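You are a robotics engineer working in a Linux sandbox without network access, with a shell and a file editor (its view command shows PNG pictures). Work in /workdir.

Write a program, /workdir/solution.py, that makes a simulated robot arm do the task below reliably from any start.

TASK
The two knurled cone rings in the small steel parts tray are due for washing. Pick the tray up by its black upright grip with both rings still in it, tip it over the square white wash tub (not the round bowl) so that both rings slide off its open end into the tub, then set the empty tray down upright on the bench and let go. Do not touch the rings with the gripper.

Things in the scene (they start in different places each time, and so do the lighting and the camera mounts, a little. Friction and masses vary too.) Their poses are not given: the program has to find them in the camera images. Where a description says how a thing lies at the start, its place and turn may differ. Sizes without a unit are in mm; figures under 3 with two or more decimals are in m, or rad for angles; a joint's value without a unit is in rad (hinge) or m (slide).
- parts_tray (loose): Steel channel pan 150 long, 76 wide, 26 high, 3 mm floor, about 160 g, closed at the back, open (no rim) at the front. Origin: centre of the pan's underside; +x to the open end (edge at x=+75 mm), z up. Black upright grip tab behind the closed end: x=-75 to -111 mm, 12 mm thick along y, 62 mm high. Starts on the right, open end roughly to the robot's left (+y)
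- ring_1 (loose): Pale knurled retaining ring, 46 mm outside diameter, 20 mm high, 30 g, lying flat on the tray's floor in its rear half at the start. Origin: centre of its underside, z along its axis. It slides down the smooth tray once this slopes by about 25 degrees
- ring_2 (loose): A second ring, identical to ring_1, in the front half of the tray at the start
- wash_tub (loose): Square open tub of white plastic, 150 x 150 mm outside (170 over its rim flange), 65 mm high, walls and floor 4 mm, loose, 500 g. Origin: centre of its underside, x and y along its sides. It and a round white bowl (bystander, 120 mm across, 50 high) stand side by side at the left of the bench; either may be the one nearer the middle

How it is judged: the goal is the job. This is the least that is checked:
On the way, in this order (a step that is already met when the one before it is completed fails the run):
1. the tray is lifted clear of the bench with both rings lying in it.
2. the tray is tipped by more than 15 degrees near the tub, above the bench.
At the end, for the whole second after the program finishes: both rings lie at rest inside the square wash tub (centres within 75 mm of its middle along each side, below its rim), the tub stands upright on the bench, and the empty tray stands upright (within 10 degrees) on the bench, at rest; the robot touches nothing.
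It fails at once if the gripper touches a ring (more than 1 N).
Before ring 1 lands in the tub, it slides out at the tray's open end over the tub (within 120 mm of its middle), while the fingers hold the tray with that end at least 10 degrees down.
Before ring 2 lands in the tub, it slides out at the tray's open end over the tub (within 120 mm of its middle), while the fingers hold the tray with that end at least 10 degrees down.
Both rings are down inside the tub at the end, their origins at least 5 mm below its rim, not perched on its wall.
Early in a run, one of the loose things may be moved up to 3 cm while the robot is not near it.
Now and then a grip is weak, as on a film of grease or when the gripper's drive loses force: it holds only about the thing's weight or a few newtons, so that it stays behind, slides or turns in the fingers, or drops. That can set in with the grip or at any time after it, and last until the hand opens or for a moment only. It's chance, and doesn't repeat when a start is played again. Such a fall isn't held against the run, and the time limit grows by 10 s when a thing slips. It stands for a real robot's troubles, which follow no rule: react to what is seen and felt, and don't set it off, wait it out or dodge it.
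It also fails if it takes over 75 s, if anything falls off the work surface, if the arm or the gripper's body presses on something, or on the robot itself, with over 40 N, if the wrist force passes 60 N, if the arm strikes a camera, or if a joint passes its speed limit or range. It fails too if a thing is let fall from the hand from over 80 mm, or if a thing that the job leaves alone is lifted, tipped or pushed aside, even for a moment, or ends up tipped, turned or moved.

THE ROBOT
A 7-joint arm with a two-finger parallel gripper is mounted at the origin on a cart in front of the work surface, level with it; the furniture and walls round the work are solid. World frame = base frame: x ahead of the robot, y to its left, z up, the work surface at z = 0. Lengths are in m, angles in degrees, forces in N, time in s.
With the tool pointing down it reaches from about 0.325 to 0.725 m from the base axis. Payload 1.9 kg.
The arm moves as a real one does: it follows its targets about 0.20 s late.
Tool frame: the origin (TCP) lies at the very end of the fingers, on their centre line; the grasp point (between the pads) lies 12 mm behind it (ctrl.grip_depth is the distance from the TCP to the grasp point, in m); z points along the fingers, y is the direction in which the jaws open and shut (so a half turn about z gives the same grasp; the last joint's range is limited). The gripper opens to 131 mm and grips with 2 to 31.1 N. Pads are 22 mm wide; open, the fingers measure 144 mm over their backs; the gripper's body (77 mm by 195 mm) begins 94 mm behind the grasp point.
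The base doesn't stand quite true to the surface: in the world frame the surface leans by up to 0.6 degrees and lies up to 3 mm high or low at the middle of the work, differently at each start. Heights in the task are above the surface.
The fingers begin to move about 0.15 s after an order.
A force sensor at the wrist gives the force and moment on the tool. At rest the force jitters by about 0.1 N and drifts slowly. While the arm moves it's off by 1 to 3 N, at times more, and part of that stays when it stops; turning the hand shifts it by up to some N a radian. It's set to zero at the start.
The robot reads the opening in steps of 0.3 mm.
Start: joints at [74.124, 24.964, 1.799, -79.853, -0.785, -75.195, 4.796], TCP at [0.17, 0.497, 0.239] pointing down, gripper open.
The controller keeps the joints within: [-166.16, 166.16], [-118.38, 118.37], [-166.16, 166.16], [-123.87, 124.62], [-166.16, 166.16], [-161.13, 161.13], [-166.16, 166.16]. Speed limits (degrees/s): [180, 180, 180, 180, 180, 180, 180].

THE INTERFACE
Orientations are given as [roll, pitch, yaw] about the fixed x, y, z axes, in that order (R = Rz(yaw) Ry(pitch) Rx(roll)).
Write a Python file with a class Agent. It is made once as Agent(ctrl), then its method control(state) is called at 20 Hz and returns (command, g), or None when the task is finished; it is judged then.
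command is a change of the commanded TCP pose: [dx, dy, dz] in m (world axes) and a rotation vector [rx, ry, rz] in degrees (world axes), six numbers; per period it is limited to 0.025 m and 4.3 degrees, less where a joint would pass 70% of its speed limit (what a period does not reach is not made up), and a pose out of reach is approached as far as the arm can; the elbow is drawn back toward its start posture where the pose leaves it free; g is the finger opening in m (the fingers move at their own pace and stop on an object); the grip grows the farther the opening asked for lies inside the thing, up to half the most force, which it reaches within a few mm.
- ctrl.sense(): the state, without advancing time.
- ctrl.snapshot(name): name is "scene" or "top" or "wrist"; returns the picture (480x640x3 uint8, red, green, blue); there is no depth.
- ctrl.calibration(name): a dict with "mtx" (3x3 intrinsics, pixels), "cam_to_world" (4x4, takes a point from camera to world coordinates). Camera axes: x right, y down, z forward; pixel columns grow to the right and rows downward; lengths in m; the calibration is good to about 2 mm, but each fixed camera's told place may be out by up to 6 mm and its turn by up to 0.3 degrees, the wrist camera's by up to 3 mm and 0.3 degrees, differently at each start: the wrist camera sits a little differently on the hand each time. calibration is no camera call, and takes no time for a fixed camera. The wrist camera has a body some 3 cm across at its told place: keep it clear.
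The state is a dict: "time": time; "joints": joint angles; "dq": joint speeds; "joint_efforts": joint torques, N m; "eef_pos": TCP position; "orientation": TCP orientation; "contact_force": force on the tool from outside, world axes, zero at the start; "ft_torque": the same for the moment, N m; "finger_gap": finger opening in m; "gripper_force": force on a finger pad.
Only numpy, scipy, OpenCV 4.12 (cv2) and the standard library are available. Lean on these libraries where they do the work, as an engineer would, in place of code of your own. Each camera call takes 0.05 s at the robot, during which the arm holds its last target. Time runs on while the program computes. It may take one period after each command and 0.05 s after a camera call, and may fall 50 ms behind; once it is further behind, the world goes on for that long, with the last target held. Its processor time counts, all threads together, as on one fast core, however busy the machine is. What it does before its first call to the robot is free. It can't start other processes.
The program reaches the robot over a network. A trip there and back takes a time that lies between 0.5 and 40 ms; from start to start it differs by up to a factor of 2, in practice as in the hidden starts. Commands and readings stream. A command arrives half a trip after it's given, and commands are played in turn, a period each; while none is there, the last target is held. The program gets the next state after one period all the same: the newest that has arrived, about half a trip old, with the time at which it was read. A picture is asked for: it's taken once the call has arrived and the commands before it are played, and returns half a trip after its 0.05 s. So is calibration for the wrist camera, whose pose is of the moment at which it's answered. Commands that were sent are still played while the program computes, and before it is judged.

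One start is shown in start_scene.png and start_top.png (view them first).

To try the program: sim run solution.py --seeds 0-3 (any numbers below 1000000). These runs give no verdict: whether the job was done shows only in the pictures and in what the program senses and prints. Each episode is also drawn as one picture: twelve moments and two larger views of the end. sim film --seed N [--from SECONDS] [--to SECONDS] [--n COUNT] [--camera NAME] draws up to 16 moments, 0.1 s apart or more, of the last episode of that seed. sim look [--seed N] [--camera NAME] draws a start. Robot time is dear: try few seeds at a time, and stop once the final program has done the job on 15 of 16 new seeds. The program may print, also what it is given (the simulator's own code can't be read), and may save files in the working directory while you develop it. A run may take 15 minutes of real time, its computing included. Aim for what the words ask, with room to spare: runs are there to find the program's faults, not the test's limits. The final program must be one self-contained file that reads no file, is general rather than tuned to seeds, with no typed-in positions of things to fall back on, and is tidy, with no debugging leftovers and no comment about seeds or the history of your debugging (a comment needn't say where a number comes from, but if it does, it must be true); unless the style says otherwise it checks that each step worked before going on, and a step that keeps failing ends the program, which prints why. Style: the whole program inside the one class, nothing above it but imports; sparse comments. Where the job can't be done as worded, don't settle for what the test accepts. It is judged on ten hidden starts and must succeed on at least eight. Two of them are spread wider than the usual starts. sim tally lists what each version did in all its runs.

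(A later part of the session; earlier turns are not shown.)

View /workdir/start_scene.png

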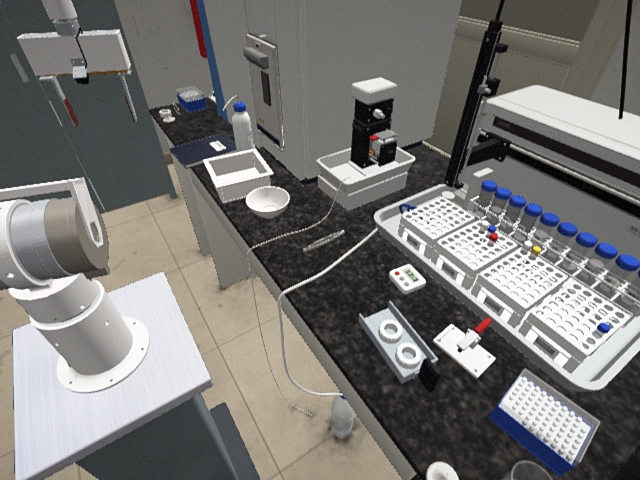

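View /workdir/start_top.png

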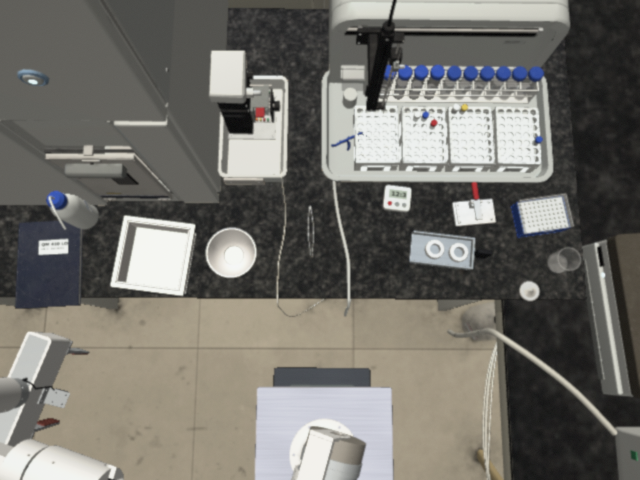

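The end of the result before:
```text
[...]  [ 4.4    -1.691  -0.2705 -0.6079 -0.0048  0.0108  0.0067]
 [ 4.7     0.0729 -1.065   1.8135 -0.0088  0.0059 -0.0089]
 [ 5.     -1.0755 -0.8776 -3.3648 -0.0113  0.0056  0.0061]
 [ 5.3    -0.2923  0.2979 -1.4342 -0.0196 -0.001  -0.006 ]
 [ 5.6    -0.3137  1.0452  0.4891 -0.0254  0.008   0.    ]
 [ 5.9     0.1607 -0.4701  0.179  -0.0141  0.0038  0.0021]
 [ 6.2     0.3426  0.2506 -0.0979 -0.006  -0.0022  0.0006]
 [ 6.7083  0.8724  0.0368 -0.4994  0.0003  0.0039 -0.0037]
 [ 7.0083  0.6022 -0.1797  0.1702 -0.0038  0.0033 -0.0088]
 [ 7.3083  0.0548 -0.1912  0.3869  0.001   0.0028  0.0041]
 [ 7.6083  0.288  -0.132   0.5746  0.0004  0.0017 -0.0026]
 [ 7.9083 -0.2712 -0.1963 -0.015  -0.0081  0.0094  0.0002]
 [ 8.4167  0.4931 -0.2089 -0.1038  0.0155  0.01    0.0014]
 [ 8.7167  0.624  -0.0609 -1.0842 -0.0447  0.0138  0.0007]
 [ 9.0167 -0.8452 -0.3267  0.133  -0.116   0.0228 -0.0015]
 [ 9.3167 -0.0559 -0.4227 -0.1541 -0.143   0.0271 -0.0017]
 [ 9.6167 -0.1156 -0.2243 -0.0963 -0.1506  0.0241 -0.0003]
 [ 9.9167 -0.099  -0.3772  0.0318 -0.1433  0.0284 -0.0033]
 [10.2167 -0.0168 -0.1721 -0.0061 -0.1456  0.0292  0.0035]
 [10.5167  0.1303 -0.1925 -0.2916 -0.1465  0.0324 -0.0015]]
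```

```bash
cd /workdir; cat > solution.py <<'E'
import cv2
import numpy as np
from scipy.ndimage import gaussian_filter1d, map_coordinates, maximum_filter1d
from scipy.optimize import least_squares
from scipy.spatial.transform import Rotation


class Agent:
    """Pours the rings from the parts tray into the wash tub. Poses are 4x4 matrices."""

    DT = 0.05
    HALF_L, HALF_W, RIM_Z = 0.075, 0.0385, 0.0245
    TAB_X, TIP_Z = -0.093, 0.013
    TUB_HALF, TUB_Z = 0.085, 0.065
    BOWL_R, BOWL_Z = 0.06, 0.05
    CARRY_Z = 0.03
    OPEN = 0.05

    class Abort(Exception):
        pass

    class Slip(Exception):
        pass

    def __init__(self, ctrl):
        cv2.setNumThreads(1)
        self.ctrl = ctrl
        self.state = self.target = None
        self.opening = self.OPEN
        self.held = None
        self.steps = self.run()

    def control(self, state):
        self.state = state
        if self.target is None:
            self.target = self.hand()
        try:
            return next(self.steps, None)
        except self.Abort as why:
            print(f"Stopped: {why}")
            return None

    # Geometry

    @staticmethod
    def pose(x=0.0, y=0.0, z=0.0, roll=0.0, pitch=0.0, yaw=0.0):
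        T = np.eye(4)
        T[:3, :3] = Rotation.from_euler("xyz", [roll, pitch, yaw], degrees=True).as_matrix()
        T[:3, 3] = x, y, z
        return T

    @staticmethod
    def angles(T):
        return Rotation.from_matrix(T[:3, :3]).as_euler("xyz", degrees=True)

    @staticmethod
    def apply(T, points):
        return points @ T[:3, :3].T + T[:3, 3]

    @staticmethod
    def difference(A, B):
        """The step from B to A: a shift and a rotation vector in degrees."""
        turn = Rotation.from_matrix(A[:3, :3] @ B[:3, :3].T).as_rotvec(degrees=True)
        return np.r_[A[:3, 3] - B[:3, 3], turn]

    def hand(self):
        return self.pose(*self.state["eef_pos"], *self.state["orientation"])

    # Vision

    def look(self, name):
        grey = cv2.cvtColor(self.ctrl.snapshot(name), cv2.COLOR_RGB2GRAY).astype(np.float32)
        calibration = self.ctrl.calibration(name)
        to_camera = np.linalg.inv(calibration["cam_to_world"])
        return grey, np.asarray(calibration["mtx"]) @ to_camera[:3]

    @staticmethod
    def project(view, points):
        q = points @ view[1][:, :3].T + view[1][:, 3]
        return q[..., :2] / np.maximum(q[..., 2:], 1e-3)

    def rectify(self, view, frame, xs, ys):
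        """The picture resampled on the xy plane of a frame."""
        x, y = np.meshgrid(xs, ys)
        uv = self.project(view, self.apply(frame, np.dstack([x, y, 0 * x]))).astype(np.float32)
        return cv2.remap(view[0], uv, None, cv2.INTER_LINEAR, borderMode=cv2.BORDER_REPLICATE)

    @staticmethod
    def rectangle(half_x, half_y, z, count=24):
        """Points and outward normals of an outline."""
        points, normals = [], []
        for nx, ny in ((1, 0), (-1, 0), (0, 1), (0, -1)):
            n = round(count * (half_y if nx else half_x) / half_x)
            for s in np.linspace(-0.88, 0.88, n):
                points.append([half_x * (nx or s), half_y * (ny or s), z])
                normals.append([nx, ny, 0.0])
        return np.array(points), np.array(normals)

    @staticmethod
    def circle(radius, z, count=48):
        a = np.linspace(0, 2 * np.pi, count, endpoint=False)
        normals = np.c_[np.cos(a), np.sin(a), 0 * a]
        return radius * normals + [0, 0, z], normals

    def tray_outline(self):
        points, normals = self.rectangle(self.HALF_L, self.HALF_W, self.RIM_Z)
        points[normals[:, 0] > 0, 2] = 0.003
        points[normals[:, 0] < 0, 0] -= 0.001
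        return points, normals

    def search(self, view, outline, x_range, y_range, yaws, cell=0.003):
        """Best upright place of a bright outline on the bench, and the share of it that is seen."""
        points, normals = outline
        reach = int(np.linalg.norm(points[:, :2], axis=1).max() / cell) + 2
        xs, ys = (np.arange(lo - reach * cell, hi + reach * cell, cell) for lo, hi in (x_range, y_range))
        flat = self.rectify(view, self.pose(z=np.median(points[:, 2])), xs, ys)
        flat = cv2.GaussianBlur(flat, (0, 0), 1.0)
        slope = np.dstack(np.gradient(flat)[::-1])
        slope /= np.linalg.norm(slope, axis=2, keepdims=True) + 10
        best = (-1.0, None)
        for yaw in yaws:
            turn = self.pose(yaw=yaw)
            cols, rows = np.round(self.apply(turn, points)[:, :2] / cell).astype(int).T + reach
            kernel = np.zeros((2 * reach + 1, 2 * reach + 1, 2), np.float32)
            np.add.at(kernel, (rows, cols), -self.apply(turn, normals)[:, :2] / len(points))
            _, score, _, (col, row) = cv2.minMaxLoc(cv2.matchTemplate(slope, kernel, cv2.TM_CCORR))
            if score > best[0]:
                best = (score, self.pose(xs[col + reach], ys[row + reach], yaw=yaw))
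        return best

    def refine(self, views, outline, T, spread, spans=(6, 3, 2), signed=True):
        """Fits the outline to edges; spread says how far each of the pose's own axes may give."""
        points, normals = outline
        spread = np.array(spread, float)
        free = np.flatnonzero(spread)

        def moved(q):
            step = np.zeros(6)
            step[free] = q * spread[free]
            return T @ self.pose(*step)

        def misfit(q, edges):
            world = self.apply(moved(q), points)
            return np.concatenate([((self.project(v, world) - at) * n).sum(1)[ok] for v, at, n, ok in edges] + [q])

        q = np.zeros(len(free))
        for span in spans:
            offsets = np.arange(-span - 1, span + 1.01, 0.25)
            edges = []
            for view in views:
                uv, out, along = (self.project(view, self.apply(moved(q), points + 0.001 * d))
                                  for d in (0, normals, np.cross(normals, [0, 0, 1])))
                n = (along - uv)[:, ::-1] * [1, -1]
                n *= (np.sign(((out - uv) * n).sum(1)) / (np.linalg.norm(n, axis=1) + 1e-9))[:, None]
                lines = uv[:, None] + offsets[:, None] * n[:, None]
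                profile = map_coordinates(view[0], [lines[..., 1], lines[..., 0]], order=1, cval=np.nan)
                fall = np.nan_to_num(profile[:, :-8] - profile[:, 8:])
                fall = gaussian_filter1d(fall if signed else np.abs(fall), 1.5, axis=1)
                peak = (fall * (1 - 0.5 * (offsets[4:-4] / span) ** 2)).argmax(1)
                ok = fall[np.arange(len(fall)), peak] > 14
                edges.append((view, uv + offsets[4:-4][peak, None] * n, n, ok))
            fit = least_squares(misfit, q, args=(edges,), loss="cauchy", f_scale=span / 3, max_nfev=8)
            q = fit.x
        support = (np.abs(fit.fun[:-len(q)]) < 1.2).sum() / (len(points) * len(views))
        return support, moved(q)

    def rings_in(self, view, tray):
        """Ring centres in the tray's frame."""
        cell = 0.001
        xs, ys = np.arange(-0.078, 0.085, cell), np.arange(-0.036, 0.0361, cell)
        flat = self.rectify(view, tray @ self.pose(z=0.023), xs, ys)
        radius = np.hypot(*np.mgrid[-24:25, -24:25]) * cell
        model = ((radius > 0.013) & (radius < 0.022)).astype(np.float32)
        match = cv2.matchTemplate(flat, model, cv2.TM_CCOEFF_NORMED)
        found = []
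        for _ in range(2):
            _, score, _, (col, row) = cv2.minMaxLoc(match)
            found.append((round(score, 2), xs[col + 24], ys[row + 24]))
            match[:, max(col - 35, 0):col + 35] = -1
        return found

    def find_tub(self, view):
        outline = self.rectangle(self.TUB_HALF, self.TUB_HALF, self.TUB_Z)
        score, tub = self.search(view, outline, (0.36, 0.58), (0.05, 0.6), range(-45, 45, 5))
        support, tub = self.refine([view], outline, tub, [0.01, 0.01, 0, 0, 0, 5], (3, 2))
        s2, bowl = self.search(view, self.circle(self.BOWL_R, self.BOWL_Z), (0.36, 0.58), (0.0, 0.6), [0])
        print('tub', score, support, tub[:3, 3], self.angles(tub), s2, bowl[:3, 3])
        return tub, bowl

    # Motion

    def command(self, T):
        step = self.difference(T, self.target)
        self.target = T
        return step, self.opening

    def wait(self, seconds):
        for _ in range(round(seconds / self.DT)):
            yield self.command(self.target)

    def settle(self):
        yield from self.wait(0.25)
        for _ in range(15):
            if np.abs(self.state["dq"]).max() < 1.0:
                break
            yield from self.wait(self.DT)

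    def timed(self, rows, speed, turn_rate, ease=3.0):
        """One row of [x, y, z, roll, pitch, yaw] per period along a smoothed polyline."""
        rows = np.array(rows, float)
        rows[:, 3:] = np.unwrap(rows[:, 3:], period=360, axis=0)
        legs = np.diff(rows, axis=0)
        periods = np.maximum(np.linalg.norm(legs[:, :3], axis=1) / speed,
                             np.linalg.norm(legs[:, 3:], axis=1) / turn_rate) / self.DT
        ticks = np.r_[0, np.cumsum(periods + 1e-6)]
        pad = int(2 * ease + 0.5)
        times = np.arange(-pad + 1, np.ceil(ticks[-1]) + pad + 1)
        path = np.array([np.interp(times, ticks, column) for column in rows.T]).T
        return gaussian_filter1d(path, ease, axis=0, mode="nearest", radius=pad)

    def move(self, *goals, speed=0.3, turn_rate=50.0, ease=3.0, tool=np.eye(4)):
        """Takes the frame tool, given in the hand's frame, through the goals."""
        rows = [np.r_[T[:3, 3], self.angles(T)] for T in (self.target @ tool, *goals)]
        back = np.linalg.inv(tool)
        for row in self.timed(rows, speed, turn_rate, ease):
            yield self.command(self.pose(*row) @ back)

    def reach(self, *goals, **options):
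        yield from self.move(*goals, **options)
        goal = self.target
        for _ in range(3):
            yield from self.settle()
            error = self.difference(goal, self.hand())
            if np.linalg.norm(error[:3]) < 0.0015 and np.linalg.norm(error[3:]) < 0.7:
                return
            print('err', error)
            self.target = self.hand()
            yield from self.move(goal, speed=0.15, ease=1.0)

    def route(self, start, end, obstacles):
        """Poses of the tab's foot from start to end, as low as the things on the bench allow."""
        a, b = (np.r_[T[:2, 3], self.angles(T)[2]] for T in (start, end))
        count = int(np.linalg.norm(b[:2] - a[:2]) / 0.01) + 2
        u = np.linspace(0, 1, count)[:, None]
        plan = a + (b - a) * u
        lengths = np.linspace(-0.02, 0.17, 20)
        floor = np.array([[[s, w, 0] for w in (-0.04, 0, 0.04)] for s in lengths])
        need = np.full((count, len(lengths)), self.CARRY_Z)
        tub, bowl = obstacles
        for i, (x, y, yaw) in enumerate(plan):
            spots = self.apply(self.pose(x, y, yaw=yaw), floor)
            over_bowl = np.linalg.norm(spots - bowl[:3, 3], axis=2).min(1) < self.BOWL_R + 0.03
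            over_tub = np.abs(self.apply(np.linalg.inv(tub), spots)).max(2).min(1) < self.TUB_HALF + 0.03
            need[i, over_bowl] = self.BOWL_Z + 0.018
            need[i, over_tub] = self.TUB_Z + 0.018
        z = np.maximum((need - np.maximum(lengths, 0) * 0.27).max(1), self.CARRY_Z)
        slope = np.maximum(((need - z[:, None])[:, 3:] / lengths[3:]).max(1), 0.1)
        slope = gaussian_filter1d(maximum_filter1d(slope, 9), 2)
        return [self.pose(x, y, h, 0, -np.degrees(np.arctan(s)), yaw) for (x, y, yaw), h, s in zip(plan, z, slope)]

    # The job

    def note(self, tag):
        pass

    def run(self):
        outline = self.tray_outline()
        top = self.look("top")
        score, tray = self.search(top, outline, (0.36, 0.6), (-0.45, 0.1), range(40, 141, 5))
        print('tray', score, tray[:3, 3], self.angles(tray))
        grasp = self.pose(self.TAB_X, 0, self.TIP_Z, 180)
        hover = self.pose(z=0.08)
        yield from self.reach(self.pose(0.42, 0.2, 0.2, 180, 0, 80), hover @ tray @ grasp, speed=0.4)
        view = self.look("wrist")
        x, y, yaw = *tray[:2, 3], self.angles(tray)[2]
        score, tray = self.search(view, outline, (x - 0.05, x + 0.05), (y - 0.05, y + 0.05), yaw + np.arange(-20, 21, 4))
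        support, tray = self.refine([view], outline, tray, [0.01, 0.01, 0.005, 0, 0, 5], (8, 4, 2))
        print('tray', score, support, tray[:3, 3], self.angles(tray), self.rings_in(view, tray))
        self.note('hover')
        tub, bowl = self.find_tub(self.look("top"))
        yield from self.reach(self.pose(z=0.06) @ tray @ grasp, tray @ grasp, speed=0.15)
        self.note('down')
        self.opening = 0.0
        yield from self.wait(0.8)
        self.note('closed')
        foot = np.linalg.inv(grasp) @ self.pose(self.TAB_X)
        home = self.target @ foot
        up = self.pose(z=self.CARRY_Z) @ home @ self.pose(pitch=-6)
        yield from self.reach(up, speed=0.1, tool=foot)
        self.note('lifted')
        aim = tub[:3, 3] - [0.012, 0, 0]
        yaw = np.degrees(np.arccos(np.clip((aim[0] - 0.43) / 0.19, 0, 0.5)))
        lip = self.pose(*aim[:2], self.TUB_Z + 0.018, yaw=yaw) @ self.pose(-0.028)
        length = self.pose(self.HALF_L - self.TAB_X)
        way = self.route(up, lip @ np.linalg.inv(length), (tub, bowl))
        yield from self.reach(*way, speed=0.25, tool=foot)
        self.note('attub')
        nose = foot @ length
        yield from self.move(lip @ self.pose(pitch=5), self.pose(z=-0.008) @ lip @ self.pose(roll=-6, pitch=22), turn_rate=35, tool=nose)
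        yield from self.reach(self.pose(z=-0.013) @ lip @ self.pose(roll=-10, pitch=38), turn_rate=20, tool=nose)
        self.note('tipped')
        yield from self.wait(0.3)
        yield from self.reach(lip @ self.pose(pitch=5), way[-1] @ length, tool=nose)
        self.note('level')
        yield from self.reach(*way[::-1], up, speed=0.25, tool=foot)
        self.note('back')
        yield from self.reach(home, speed=0.05, tool=foot)
        self.note('setdown')
        self.opening = self.OPEN
        yield from self.wait(0.7)
        yield from self.reach(self.pose(z=0.09) @ self.target)
        self.note('end')
E
cat > dev.py <<'E'
import numpy as np, pickle, time
np.set_printoptions(precision=4,suppress=True,linewidth=200)
ns={}; exec(open('/workdir/solution.py').read(),ns)
Base=ns['Agent']
class Agent(Base):
    def __init__(s,c):
        super().__init__(c); s.log=[]; s.pics=[]
        s.key=str(int(abs(c.calibration('top')['cam_to_world'][0,3])*1e6))
    def note(s,tag):
        s.pics.append((tag,s.state,{n:(s.ctrl.snapshot(n),s.ctrl.calibration(n)) for n in ('wrist',)+(('top','scene') if tag in('end','tipped') else ())}))
        st=s.state; print(tag,round(st['time'],2),st['eef_pos'],st['contact_force'],st['ft_torque'],round(st['finger_gap'],4),round(st['gripper_force'],1),st['joints'].round())
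    def control(s,st):
        s.log.append(st); r=super().control(st)
        if r is None: pickle.dump((s.log,s.pics),open(f'/workdir/d/r_{s.key}.pkl','wb')); print(s.key)
        return r
E
cat > t1.py <<'E'
import pickle,glob,os,numpy as np,time,cv2
np.set_printoptions(precision=4,suppress=True)
from solution import Agent
class C:
    def snapshot(s,n): return s.d[n][0]
    def calibration(s,n): return s.d[n][1]
c=C(); a=Agent(c)
for f in sorted(glob.glob('d/s_*.pkl'),key=os.path.getmtime):
    c.d=pickle.load(open(f,'rb')); t=time.time(); top=a.look('top')
    sc,T=a.search(top,a.tray_outline(),(0.36,0.6),(-0.45,0.1),range(40,141,5)); print(f,sc,T[:3,3],a.angles(T),time.time()-t)
    a.find_tub(top)
l,p=pickle.load(open('d/ex1.pkl','rb'))
for q in p[1:]:
    c.d=q[2]; v=a.look('wrist'); t=time.time()
    sc,T=a.search(v,a.tray_outline(),(0.43,0.53),(-0.23,-0.13),range(60,100,4))
    s2,T=a.refine([v],a.tray_outline(),T,[0.01,0.01,0.005,0,0,5],(8,4,2)); print(sc,s2,T[:3,3],a.angles(T),a.rings_in(v,T),time.time()-t)
    s2,T=a.refine([v],a.tray_outline(),T,[0.01,0.01,0.01,10,10,5],(8,4,2)); print(sc,s2,T[:3,3],a.angles(T))
E
python3 t1.py
```

```text
d/s_261794.pkl 0.7150974273681641 [ 0.453 -0.087  0.   ] [  0.   0. 105.] 0.06309723854064941
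tub 0.8276315927505493 1.0 [0.4557 0.4192 0.    ] [ 0.      0.     -5.4947] 0.7918226718902588 [0.459 0.222 0.   ]
d/s_251282.pkl 0.759822428226471 [ 0.444 -0.15   0.   ] [  0.   0. 105.] 0.05568861961364746
tub 0.8088613152503967 1.0 [0.4702 0.2881 0.    ] [ 0.      0.     -1.3758] 0.7882850170135498 [0.483 0.471 0.   ]
d/s_234722.pkl 0.7314245700836182 [ 0.474 -0.177  0.   ] [ 0.  0. 85.] 0.05445241928100586
tub 0.8309787511825562 1.0 [0.4727 0.4186 0.    ] [0.     0.     9.0723] 0.7806603908538818 [0.468 0.204 0.   ]
d/s_239000.pkl 0.7371450662612915 [ 0.435 -0.21   0.   ] [ 0.  0. 75.] 0.052053213119506836
tub 0.8158745169639587 1.0 [0.4616 0.2447 0.    ] [ 0.      0.     -2.4003] 0.7950718402862549 [0.438 0.411 0.   ]
d/s_226353.pkl 0.7068203687667847 [ 0.489 -0.219  0.   ] [ 0.  0. 65.] 0.05106329917907715
tub 0.8321554660797119 1.0 [0.4653 0.3694 0.    ] [0.     0.     3.6832] 0.8167204856872559 [0.429 0.192 0.   ]
d/s_260478.pkl 0.7120000123977661 [ 0.456 -0.3    0.   ] [ 0.  0. 70.] 0.052925825119018555
tub 0.8315532803535461 1.0 [0.455  0.3391 0.    ] [ 0.      0.     -0.8897] 0.8210412859916687 [0.426 0.507 0.   ]
d/s_243619.pkl 0.6869810819625854 [ 0.423 -0.279  0.   ] [  0.   0. 100.] 0.05128955841064453
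tub 0.8218690156936646 1.0 [0.4718 0.3841 0.    ] [0.     0.     4.2353] 0.7789751291275024 [0.477 0.222 0.   ]
d/s_245368.pkl 0.6889375448226929 [ 0.462 -0.093  0.   ] [ 0.  0. 95.] 0.05152726173400879
tub 0.8238694667816162 1.0 [0.4693 0.4323 0.    ] [ 0.     0.    -5.398] 0.8247656226158142 [0.468 0.195 0.   ]
d/s_232007.pkl 0.6816708445549011 [ 0.495 -0.255  0.   ] [  0.   0. 100.] 0.05248069763183594
tub 0.8115392923355103 1.0 [0.4471 0.2435 0.    ] [0.     0.     6.0634] 0.8018859624862671 [0.459 0.42  0.   ]
d/s_231019.pkl 0.7329010367393494 [ 0.426 -0.21   0.   ] [  0.   0. 100.] 0.05226922035217285
tub 0.8446601629257202 1.0 [0.4737 0.2727 0.    ] [0.    0.    9.868] 0.8045058250427246 [0.426 0.45  0.   ]
d/s_249265.pkl 0.7134097814559937 [ 0.456 -0.324  0.   ] [ 0.  0. 75.] 0.05272984504699707
tub 0.8023618459701538 1.0 [0.4652 0.3917 0.    ] [ 0.      0.     12.7424] 0.7822012901306152 [0.483 0.189 0.   ]
d/s_223221.pkl 0.7323933839797974 [ 0.453 -0.303  0.   ] [ 0.  0. 85.] 0.05344724655151367
tub 0.808455228805542 1.0 [0.4447 0.4125 0.    ] [ 0.      0.     -2.3299] 0.8027570247650146 [0.444 0.234 0.   ]
0.7552005648612976 1.0 [ 0.4697 -0.1814 -0.0007] [ 0.     0.    82.502] [(0.82, np.float64(-0.03599999999999996), np.float64(0.004000000000000038)), (0.77, np.float64(0.021000000000000088), np.float64(0.0030000000000000374))] 0.02217864990234375
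0.7552005648612976 0.9861111111111112 [ 0.4696 -0.1811 -0.0005] [ 0.4683  1.1919 82.5577]
0.7694879770278931 1.0 [ 0.4694 -0.181  -0.0011] [ 0.      0.     82.5895] [(0.8, np.float64(0.021000000000000088), np.float64(0.0030000000000000374)), (0.78, np.float64(-0.03599999999999996), np.float64(0.004000000000000038))] 0.019004344940185547
0.7694879770278931 1.0 [ 0.4691 -0.181  -0.001 ] [ 1.0408 -0.4749 82.6036]
0.6905224919319153 0.9722222222222222 [ 0.4694 -0.1813 -0.0019] [ 0.      0.     82.5581] [(0.76, np.float64(-0.03499999999999996), np.float64(0.004000000000000038)), (0.68, np.float64(0.021000000000000088), np.float64(0.0030000000000000374))] 0.019849300384521484
0.6905224919319153 0.9861111111111112 [ 0.4695 -0.1812 -0.0008] [-0.1542  1.5416 82.5634]
```

```bash
cd /workdir; sim run dev.py --seeds 0-1; cat > show.py <<'E'
import pickle,sys,cv2,numpy as np
l,p=pickle.load(open(f'd/r_{sys.argv[1]}.pkl','rb'))
ims=[]
for q in p:
    for n,(im,c) in q[2].items():
        im=im[...,::-1].copy(); cv2.putText(im,f"{q[0]} {q[1]['time']:.1f}",(10,30),0,1,(0,0,255),2); ims.append(cv2.resize(im,(480,360),interpolation=cv2.INTER_AREA))
while len(ims)%4: ims.append(ims[0]*0)
cv2.imwrite('d/a.png',np.vstack([np.hstack(ims[i:i+4]) for i in range(0,len(ims),4)]))
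E
python3 show.py 261794
```

View /workdir/d/a.png

```text
seed 0: ran (24.42 s, 0.12 s of it while the program computed)
  peaks (forces smoothed over 0.04 s; joint_speed as a share of its limit): {'wrist_N': 2.96, 'joint_speed': 0.41}
  printed:
    tray 0.759822428226471 [ 0.444 -0.15   0.   ] [  0.   0. 105.]
    err [-0.0019 -0.0021 -0.0022 -0.3858 -0.005   0.0474]
    tray 0.7793416976928711 1.0 [ 0.4412 -0.1538  0.0042] [  0.       0.     106.1025] [(0.81, np.float64(-0.03499999999999996), np.float64(0.007000000000000041)), (0.69, np.float64(0.02300000000000009), np.float64(0.007000000000000041))]
    hover 4.37 [ 0.4682 -0.2396  0.0933] [-1.0513  0.1457 -0.3736] [-0.0104  0.039  -0.0018] 0.0501 0.0 [ -21.   34.   -3.  -91.    2.  -55. -130.]
    tub 0.8132296800613403 1.0 [0.473  0.2711 0.    ] [ 0.      0.     -1.3504] 0.788959264755249 [0.483 0.471 0.   ]
    down 6.11 [ 0.4672 -0.2433  0.0179] [-0.9802  0.0706  0.069 ] [-0.0052  0.0395 -0.0027] 0.0501 0.0 [ -22.   41.   -1.  -94.    1.  -45. -130.]
    closed 7.01 [ 0.467  -0.2432  0.0173] [-1.2845  0.3478  1.9407] [0.0962 0.0171 0.0017] 0.012 15.5 [ -23.   41.   -1.  -94.    1.  -45. -130.]
    lifted 8.31 [ 0.4672 -0.2443  0.0468] [-1.1795 -0.1552 -1.546 ] [-0.2427 -0.0256  0.006 ] 0.012 15.5 [ -28.   40.    3.  -89.    3.  -56. -134.]
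    attub 10.66 [0.4286 0.0735 0.0742] [ 0.0716 -0.2251 -1.2165] [-0.3902  0.075   0.0038] 0.012 15.5 [   2.   25.    1. -111.   21.  -42.  -93.]
    tipped 14.16 [0.4339 0.1207 0.1835] [-0.4454 -0.0398 -2.2303] [ 0.4711  0.0871 -0.0087] 0.012 15.6 [ 50.  36. -12. -92. -26. -77. -33.]
    level 16.91 [0.4284 0.0745 0.0743] [-0.0087  0.0262 -0.8421] [-0.3093  0.0605  0.0077] 0.012 15.5 [   2.   25.    2. -112.   21.  -42.  -93.]
    back 19.26 [ 0.4674 -0.2434  0.0469] [-1.4113  0.2746 -1.1661] [-0.1733 -0.0087  0.0012] 0.012 15.5 [ -28.   40.    3.  -89.    3.  -56. -133.]
    setdown 20.86 [ 0.4671 -0.2432  0.0177] [-0.9438  0.0266  0.9127] [0.259  0.0771 0.0197] 0.012 15.5 [ -23.   40.   -0.  -95.    0.  -45. -130.]
    end 22.86 [ 0.4667 -0.2429  0.1063] [-0.5531  0.4131 -0.1413] [ 0.0009  0.0396 -0.0019] 0.0501 0.0 [ -23.   33.   -0.  -91.    0.  -56. -130.]
    251282
seed 1: ran (24.97 s, 0.11 s of it while the program computed)
  peaks (forces smoothed over 0.04 s; joint_speed as a share of its limit): {'wrist_N': 2.78, 'joint_speed': 0.42}
  printed:
    tray 0.7150974273681641 [ 0.453 -0.087  0.   ] [  0.   0. 105.]
    tray 0.6903500556945801 0.9722222222222222 [ 0.4555 -0.0972  0.0019] [  0.       0.     106.9197] [(0.86, np.float64(-0.037999999999999964), np.float64(-0.0009999999999999662)), (0.83, np.float64(0.02300000000000009), np.float64(-0.007999999999999972))]
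    hover 3.71 [ 0.4784 -0.1772  0.093 ] [ 0.6062  0.9206 -0.2222] [-0.0068 -0.0016 -0.0072] 0.0501 0.0 [ -14.   33.   -4.  -94.    3.  -53. -123.]
    tub 0.8165112137794495 1.0 [0.4787 0.409  0.    ] [ 0.      0.     -5.5153] 0.7849660515785217 [0.459 0.222 0.   ]
    err [-0.0016  0.0004 -0.0009 -0.0505  0.1579  0.0306]
    down 5.9 [ 0.4824 -0.1865  0.0143] [0.3463 0.705  0.2034] [-0.0031  0.005  -0.001 ] 0.0501 0.0 [ -16.   40.   -2.  -96.    2.  -44. -125.]
    closed 6.78 [ 0.4825 -0.1859  0.014 ] [0.6138 1.194  1.7598] [ 0.029   0.0675 -0.0216] 0.012 15.5 [ -16.   40.   -1.  -96.    1.  -44. -125.]
    lifted 8.07 [ 0.4826 -0.1873  0.0437] [ 0.4375  0.848  -2.4841] [-0.2936 -0.0779 -0.0071] 0.012 15.5 [ -22.   39.    3.  -91.    4.  -54. -129.]
    attub 10.8 [0.428  0.2136 0.0802] [ 0.0084  0.2264 -2.6164] [-0.3871  0.0771 -0.0059] 0.012 15.5 [  26.   27.   -1. -106.   14.  -41.  -64.]
    tipped 14.18 [0.4348 0.2597 0.1827] [ 0.7176  0.82   -1.0844] [0.526  0.0677 0.0027] 0.012 15.6 [ 54.  47.  -6. -69. -23. -93. -28.]
    level 16.75 [0.4282 0.2145 0.0808] [-0.2502  0.2117 -1.5268] [-0.3115  0.0664  0.0079] 0.012 15.6 [  24.   27.    1. -107.   13.  -41.  -63.]
    back 19.38 [ 0.4828 -0.1863  0.0439] [ 0.888   0.5008 -1.9269] [-0.2394 -0.0628 -0.016 ] 0.012 15.5 [ -22.   39.    4.  -91.    3.  -54. -128.]
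    setdown 20.97 [ 0.4824 -0.1863  0.0145] [0.579  0.3227 0.4498] [ 0.1516  0.1342 -0.002 ] 0.012 15.6 [ -17.   40.   -1.  -96.    1.  -44. -124.]
    err [ 0.0005 -0.0004  0.0017 -0.026  -0.0756  0.0067]
    end 23.45 [ 0.4828 -0.1865  0.1057] [0.5421 0.8924 0.1847] [ 0.0036 -0.002  -0.0077] 0.0501 0.0 [ -16.   32.   -1.  -92.    0.  -56. -124.]
    261794
seed 0 drawn, picture: /workdir/pics/film_15_0.png
seed 1 drawn, picture: /workdir/pics/film_15_1.png
2 run
```

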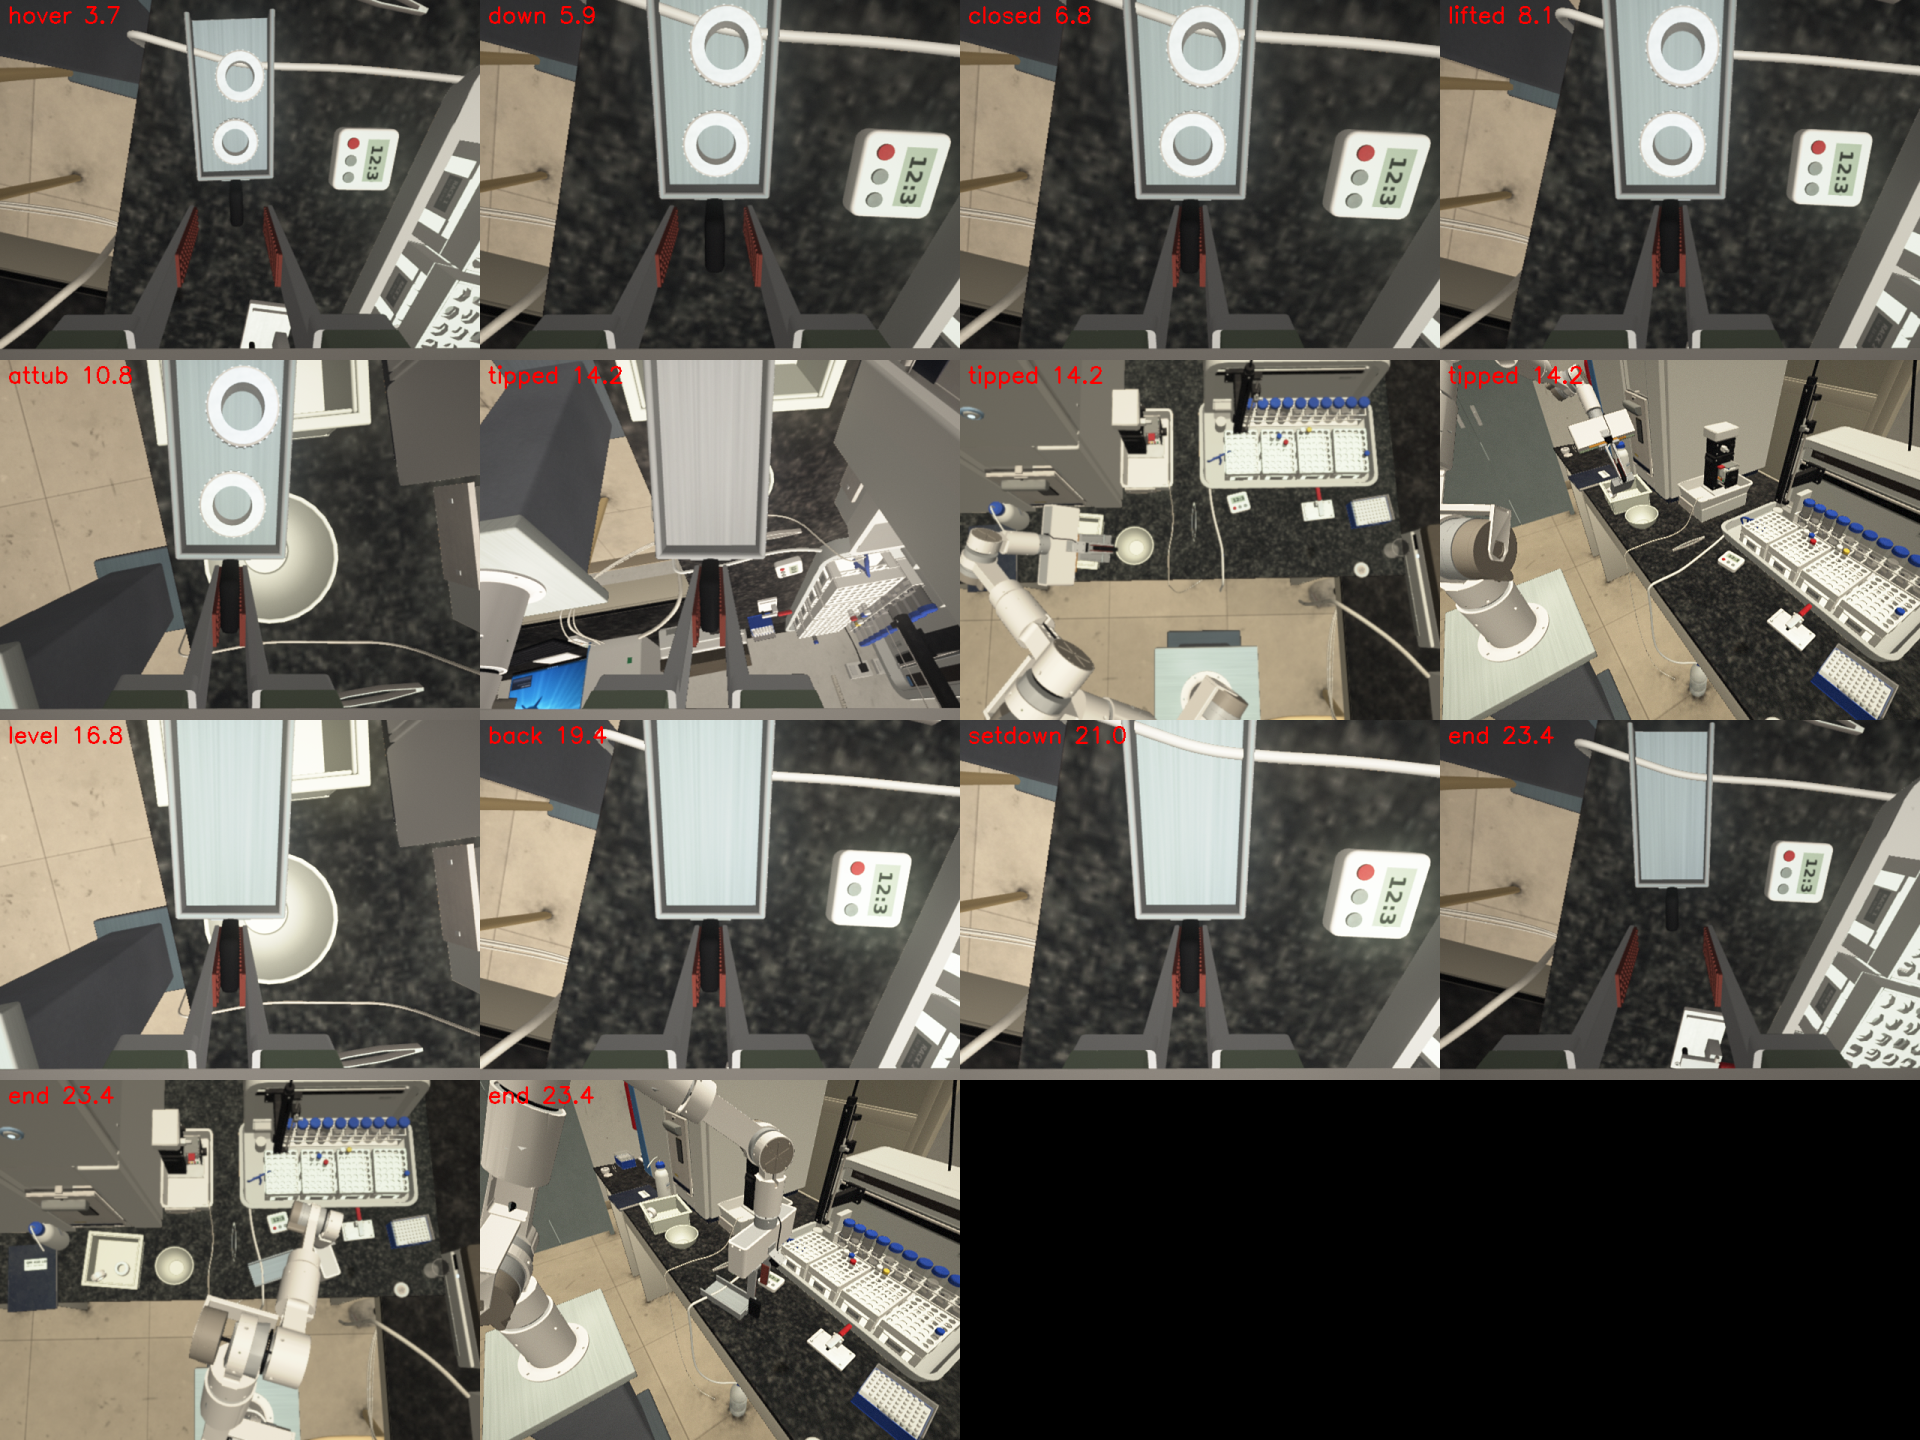

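```bash
cd /workdir; sim film --seed 1 --from 11.5 --to 14.2 --n 12; cat > tq.py <<'E'
import pickle,sys,numpy as np,cv2
from scipy.spatial.transform import Rotation as R
def trace(k):
    l,p=pickle.load(open(f'd/r_{k}.pkl','rb'))
    t=np.array([s['time'] for s in l]); Rm=R.from_euler('xyz',[s['orientation'] for s in l],degrees=True)
    M=Rm.inv().apply([s['ft_torque'] for s in l]); F=np.array([s['contact_force'] for s in l]); g=Rm.inv().apply([0,0,-1.])
    return t,M,F,g,np.array([s['finger_gap'] for s in l]),np.array([s['gripper_force'] for s in l]),l,p
if __name__=='__main__':
  ims=[]
  for k in sys.argv[1:]:
    t,M,F,g,gap,gf,l,p=trace(k)
    im=np.full((450,1800,3),255,np.uint8); sx=1750/t[-1]
    for v in np.arange(-.4,.41,.1): cv2.line(im,(0,int(225-500*v)),(1800,int(225-500*v)),(220,220,220) if abs(v)>.01 else (0,0,0))
    for x in range(int(t[-1])+1): cv2.putText(im,str(x),(int(x*sx),445),0,.4,(0,0,0))
    for y,c in ((M[:,1]+0.8*g[:,0],(0,0,255)),(F[:,2]/20,(255,0,0)),(gap*5,(0,160,0)),(gf/50,(200,0,200)),(g[:,0]/2,(0,150,200))):
        cv2.polylines(im,[np.c_[t*sx,225-500*y].astype(np.int32)],False,c,1,cv2.LINE_AA)
    ims.append(im)
  cv2.imwrite('d/b.png',np.vstack(ims))
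E
python3 -c "
from tq import *
for k in (251282,261794):
    t,M,F,g,gap,gf,l,p=trace(k)
    for a,b in ((8.3,11.5),(14.2,19)):
        m=(t>a)&(t<b); A=np.c_[g[m][:,0],g[m][:,2]]; c=np.linalg.lstsq(A,M[m,1],rcond=None)[0]; print(c,(M[m,1]-A@c).std(),np.abs(M[m,1]-A@c).max())
"; python3 tq.py 251282 261794
```

```text
picture: /workdir/pics/part_0_1.png
[ 0.78562576 -0.18720774] 0.022230084832563408 0.04962328463126009
[ 0.85823422 -0.09392121] 0.018340023427141992 0.052502030083990514
[ 0.84644215 -0.24522042] 0.02604947078422066 0.07342309012608739
[ 1.0088087  -0.13555814] 0.02116037593702925 0.061274218000486214
```

View /workdir/pics/part_0_1.png

View /workdir/d/b.png

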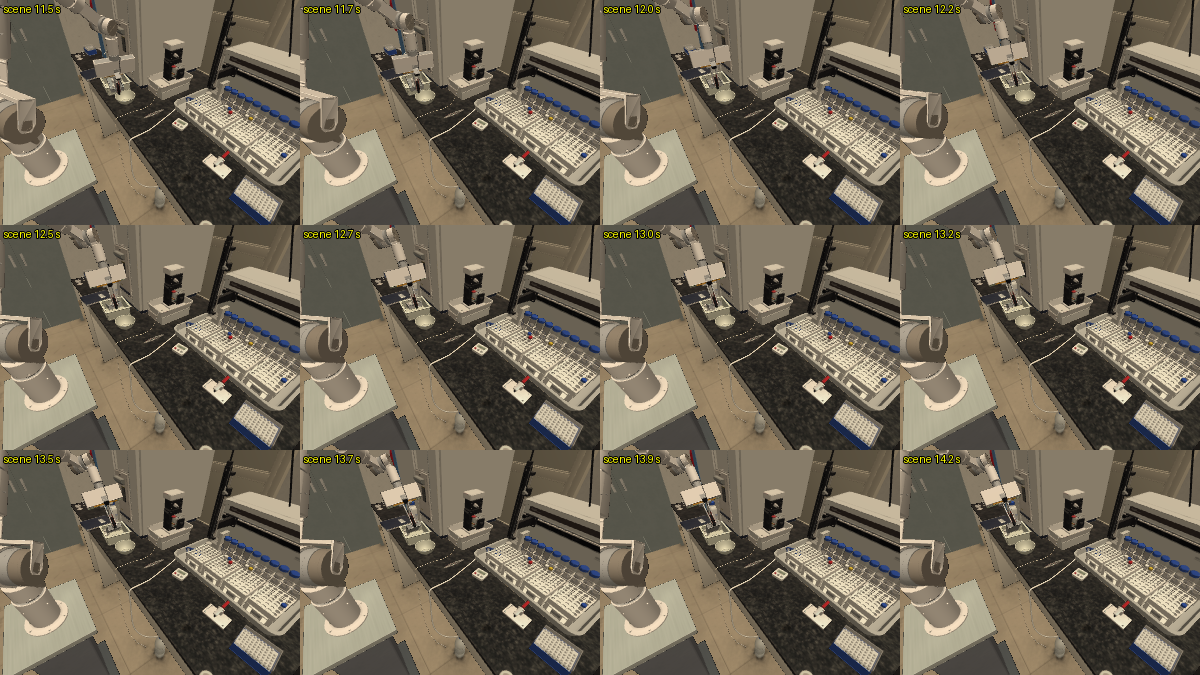

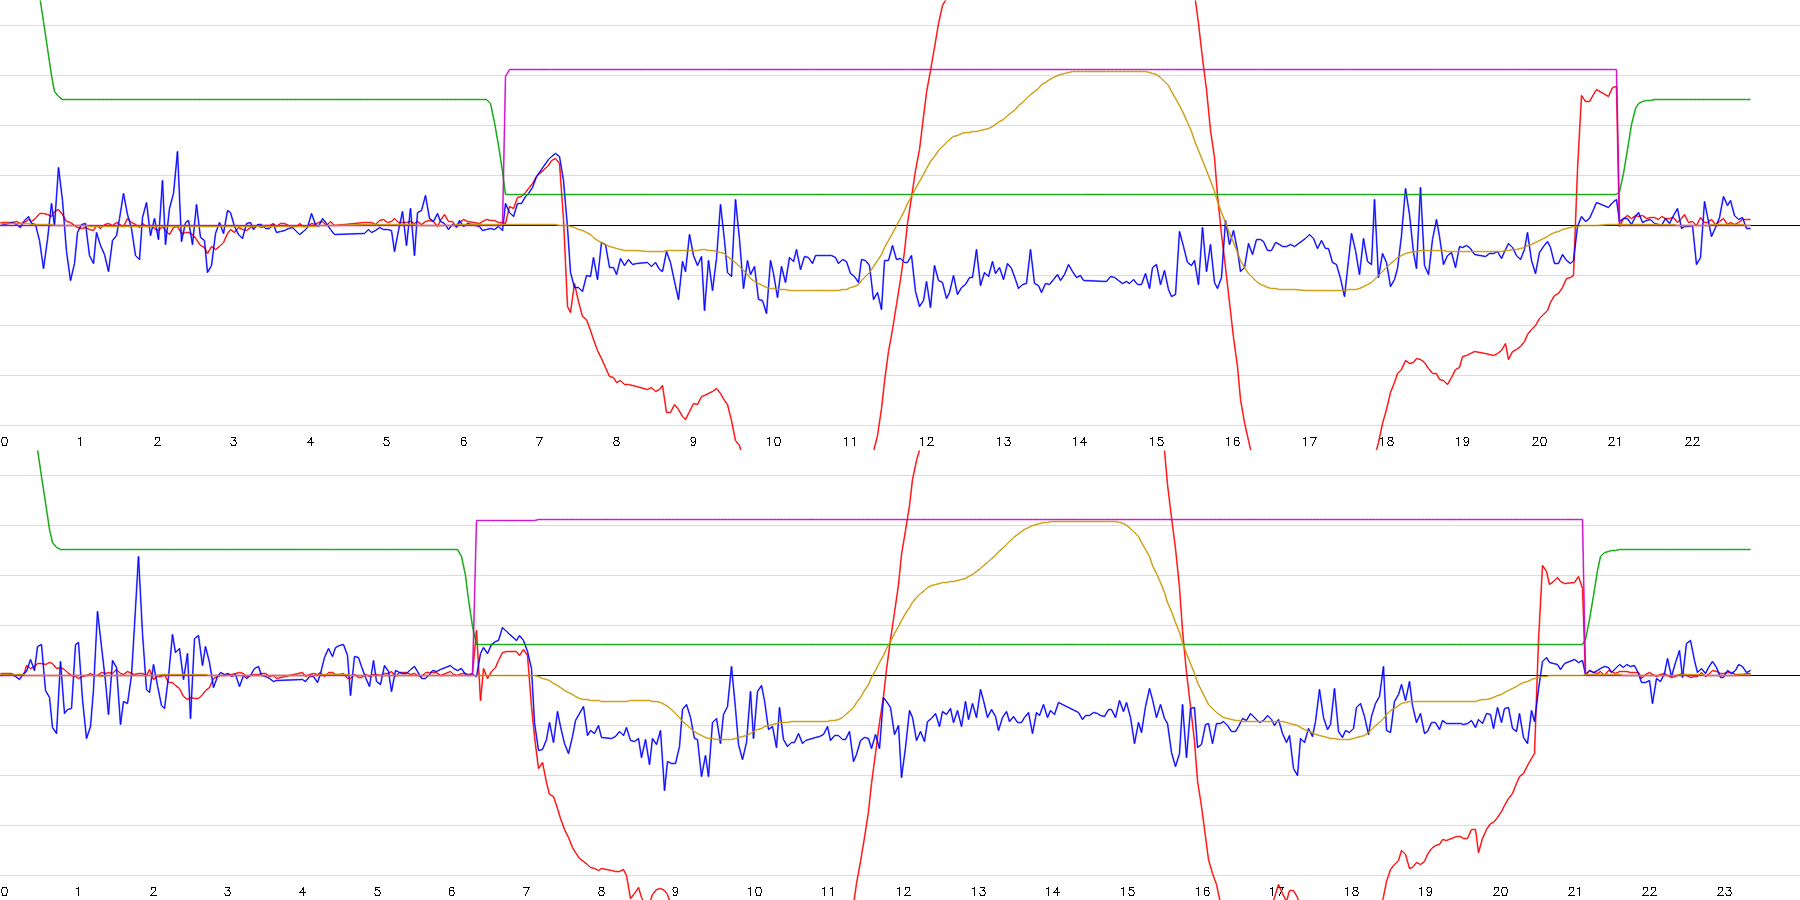

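```bash
cd /workdir; sed -i 's/M\[:,1\]+0.8/M[:,1]-0.9/' tq.py; cat > ex2.py <<'E'
exec(open('/workdir/dev.py').read())
Dev=Agent
class Agent(Dev):
    def route(s,*a):
        raise KeyError
    def run(s):
        try: yield from super().run()
        except KeyError: pass
        for g in (0.008,0.009,0.010,0.0105,0.011,0.0113,0.0116,0.0118):
            s.opening=g
            yield from s.wait(0.6)
            s.note(str(g))
E
sim run ex2.py --seeds 2; python3 show.py 234722
```

View /workdir/d/a.png

```text
seed 2: ran (15.17 s, 0.11 s of it while the program computed)
  peaks (forces smoothed over 0.04 s; joint_speed as a share of its limit): {'wrist_N': 2.42, 'joint_speed': 0.34}
  printed:
    tray 0.7314245700836182 [ 0.474 -0.177  0.   ] [ 0.  0. 85.]
    tray 0.7511371970176697 1.0 [ 0.4699 -0.1812 -0.0008] [ 0.      0.     82.5856] [(0.81, np.float64(-0.03599999999999996), np.float64(0.004000000000000038)), (0.74, np.float64(0.021000000000000088), np.float64(0.0030000000000000374))]
    hover 3.91 [ 0.4672 -0.27    0.0932] [ 0.3224 -0.2465  0.245 ] [-0.0038  0.0017  0.0012] 0.0501 0.0 [ -23.   36.   -5.  -88.    3.  -56. -114.]
    tub 0.8229166269302368 1.0 [0.4876 0.4289 0.    ] [0.     0.     9.0509] 0.7825382947921753 [0.468 0.204 0.   ]
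    err [-0.0015  0.0005 -0.0007  0.013   0.1726  0.0475]
    down 6.19 [ 0.4575 -0.2733  0.0112] [-0.0862  0.1289  0.2008] [-0.0045 -0.0019  0.0004] 0.0501 0.0 [ -25.   42.   -2.  -93.    2.  -45. -111.]
    closed 7.07 [ 0.4576 -0.2733  0.0117] [-0.1273 -0.133   0.2279] [0.0259 0.0105 0.0452] 0.012 15.5 [ -26.   42.   -2.  -93.    2.  -45. -111.]
    lifted 8.35 [ 0.4574 -0.2745  0.0413] [ 0.0944  0.0696 -2.0592] [-0.27    0.0307  0.0052] 0.012 15.5 [ -32.   40.    3.  -89.    5.  -53. -115.]
    0.008 9.03 [ 0.4577 -0.2747  0.0417] [-0.0425 -0.0626 -2.3899] [-0.272   0.0328 -0.0033] 0.012 15.5 [ -32.   40.    3.  -89.    5.  -53. -115.]
    0.009 9.71 [ 0.4574 -0.2747  0.0417] [ 0.1906 -0.299  -2.1497] [-0.271   0.0368 -0.0049] 0.012 15.5 [ -32.   40.    3.  -89.    4.  -53. -115.]
    0.01 10.38 [ 0.4575 -0.2747  0.0416] [ 0.0074  0.1434 -2.0069] [-0.2715  0.0366 -0.0043] 0.012 15.5 [ -32.   40.    3.  -89.    4.  -53. -115.]
    0.0105 11.07 [ 0.4575 -0.2747  0.0416] [-0.0532 -0.2773 -2.135 ] [-0.2741  0.0323 -0.0017] 0.012 15.5 [ -33.   40.    3.  -89.    4.  -53. -115.]
    0.011 11.74 [ 0.4575 -0.2747  0.0416] [-0.0817 -0.2428 -2.0877] [-0.2604  0.0315 -0.0026] 0.012 15.5 [ -33.   40.    3.  -89.    4.  -53. -115.]
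    0.0113 12.42 [ 0.4575 -0.2747  0.0416] [ 0.1917 -0.2036 -2.1473] [-0.2721  0.0374 -0.0016] 0.012 15.5 [ -33.   40.    3.  -90.    4.  -53. -115.]
    0.0116 13.1 [ 0.4575 -0.2747  0.0416] [ 0.077  -0.1813 -2.012 ] [-0.2728  0.0378  0.0002] 0.012 14.4 [ -33.   40.    3.  -90.    4.  -53. -115.]
    0.0118 13.78 [ 0.4576 -0.2747  0.0418] [ 0.2716 -0.1064 -1.5431] [-0.1066  0.0064  0.007 ] 0.012 7.2 [ -33.   40.    3.  -90.    4.  -53. -115.]
    234722
seed 2 drawn, picture: /workdir/pics/film_16_2.png
1 run
```

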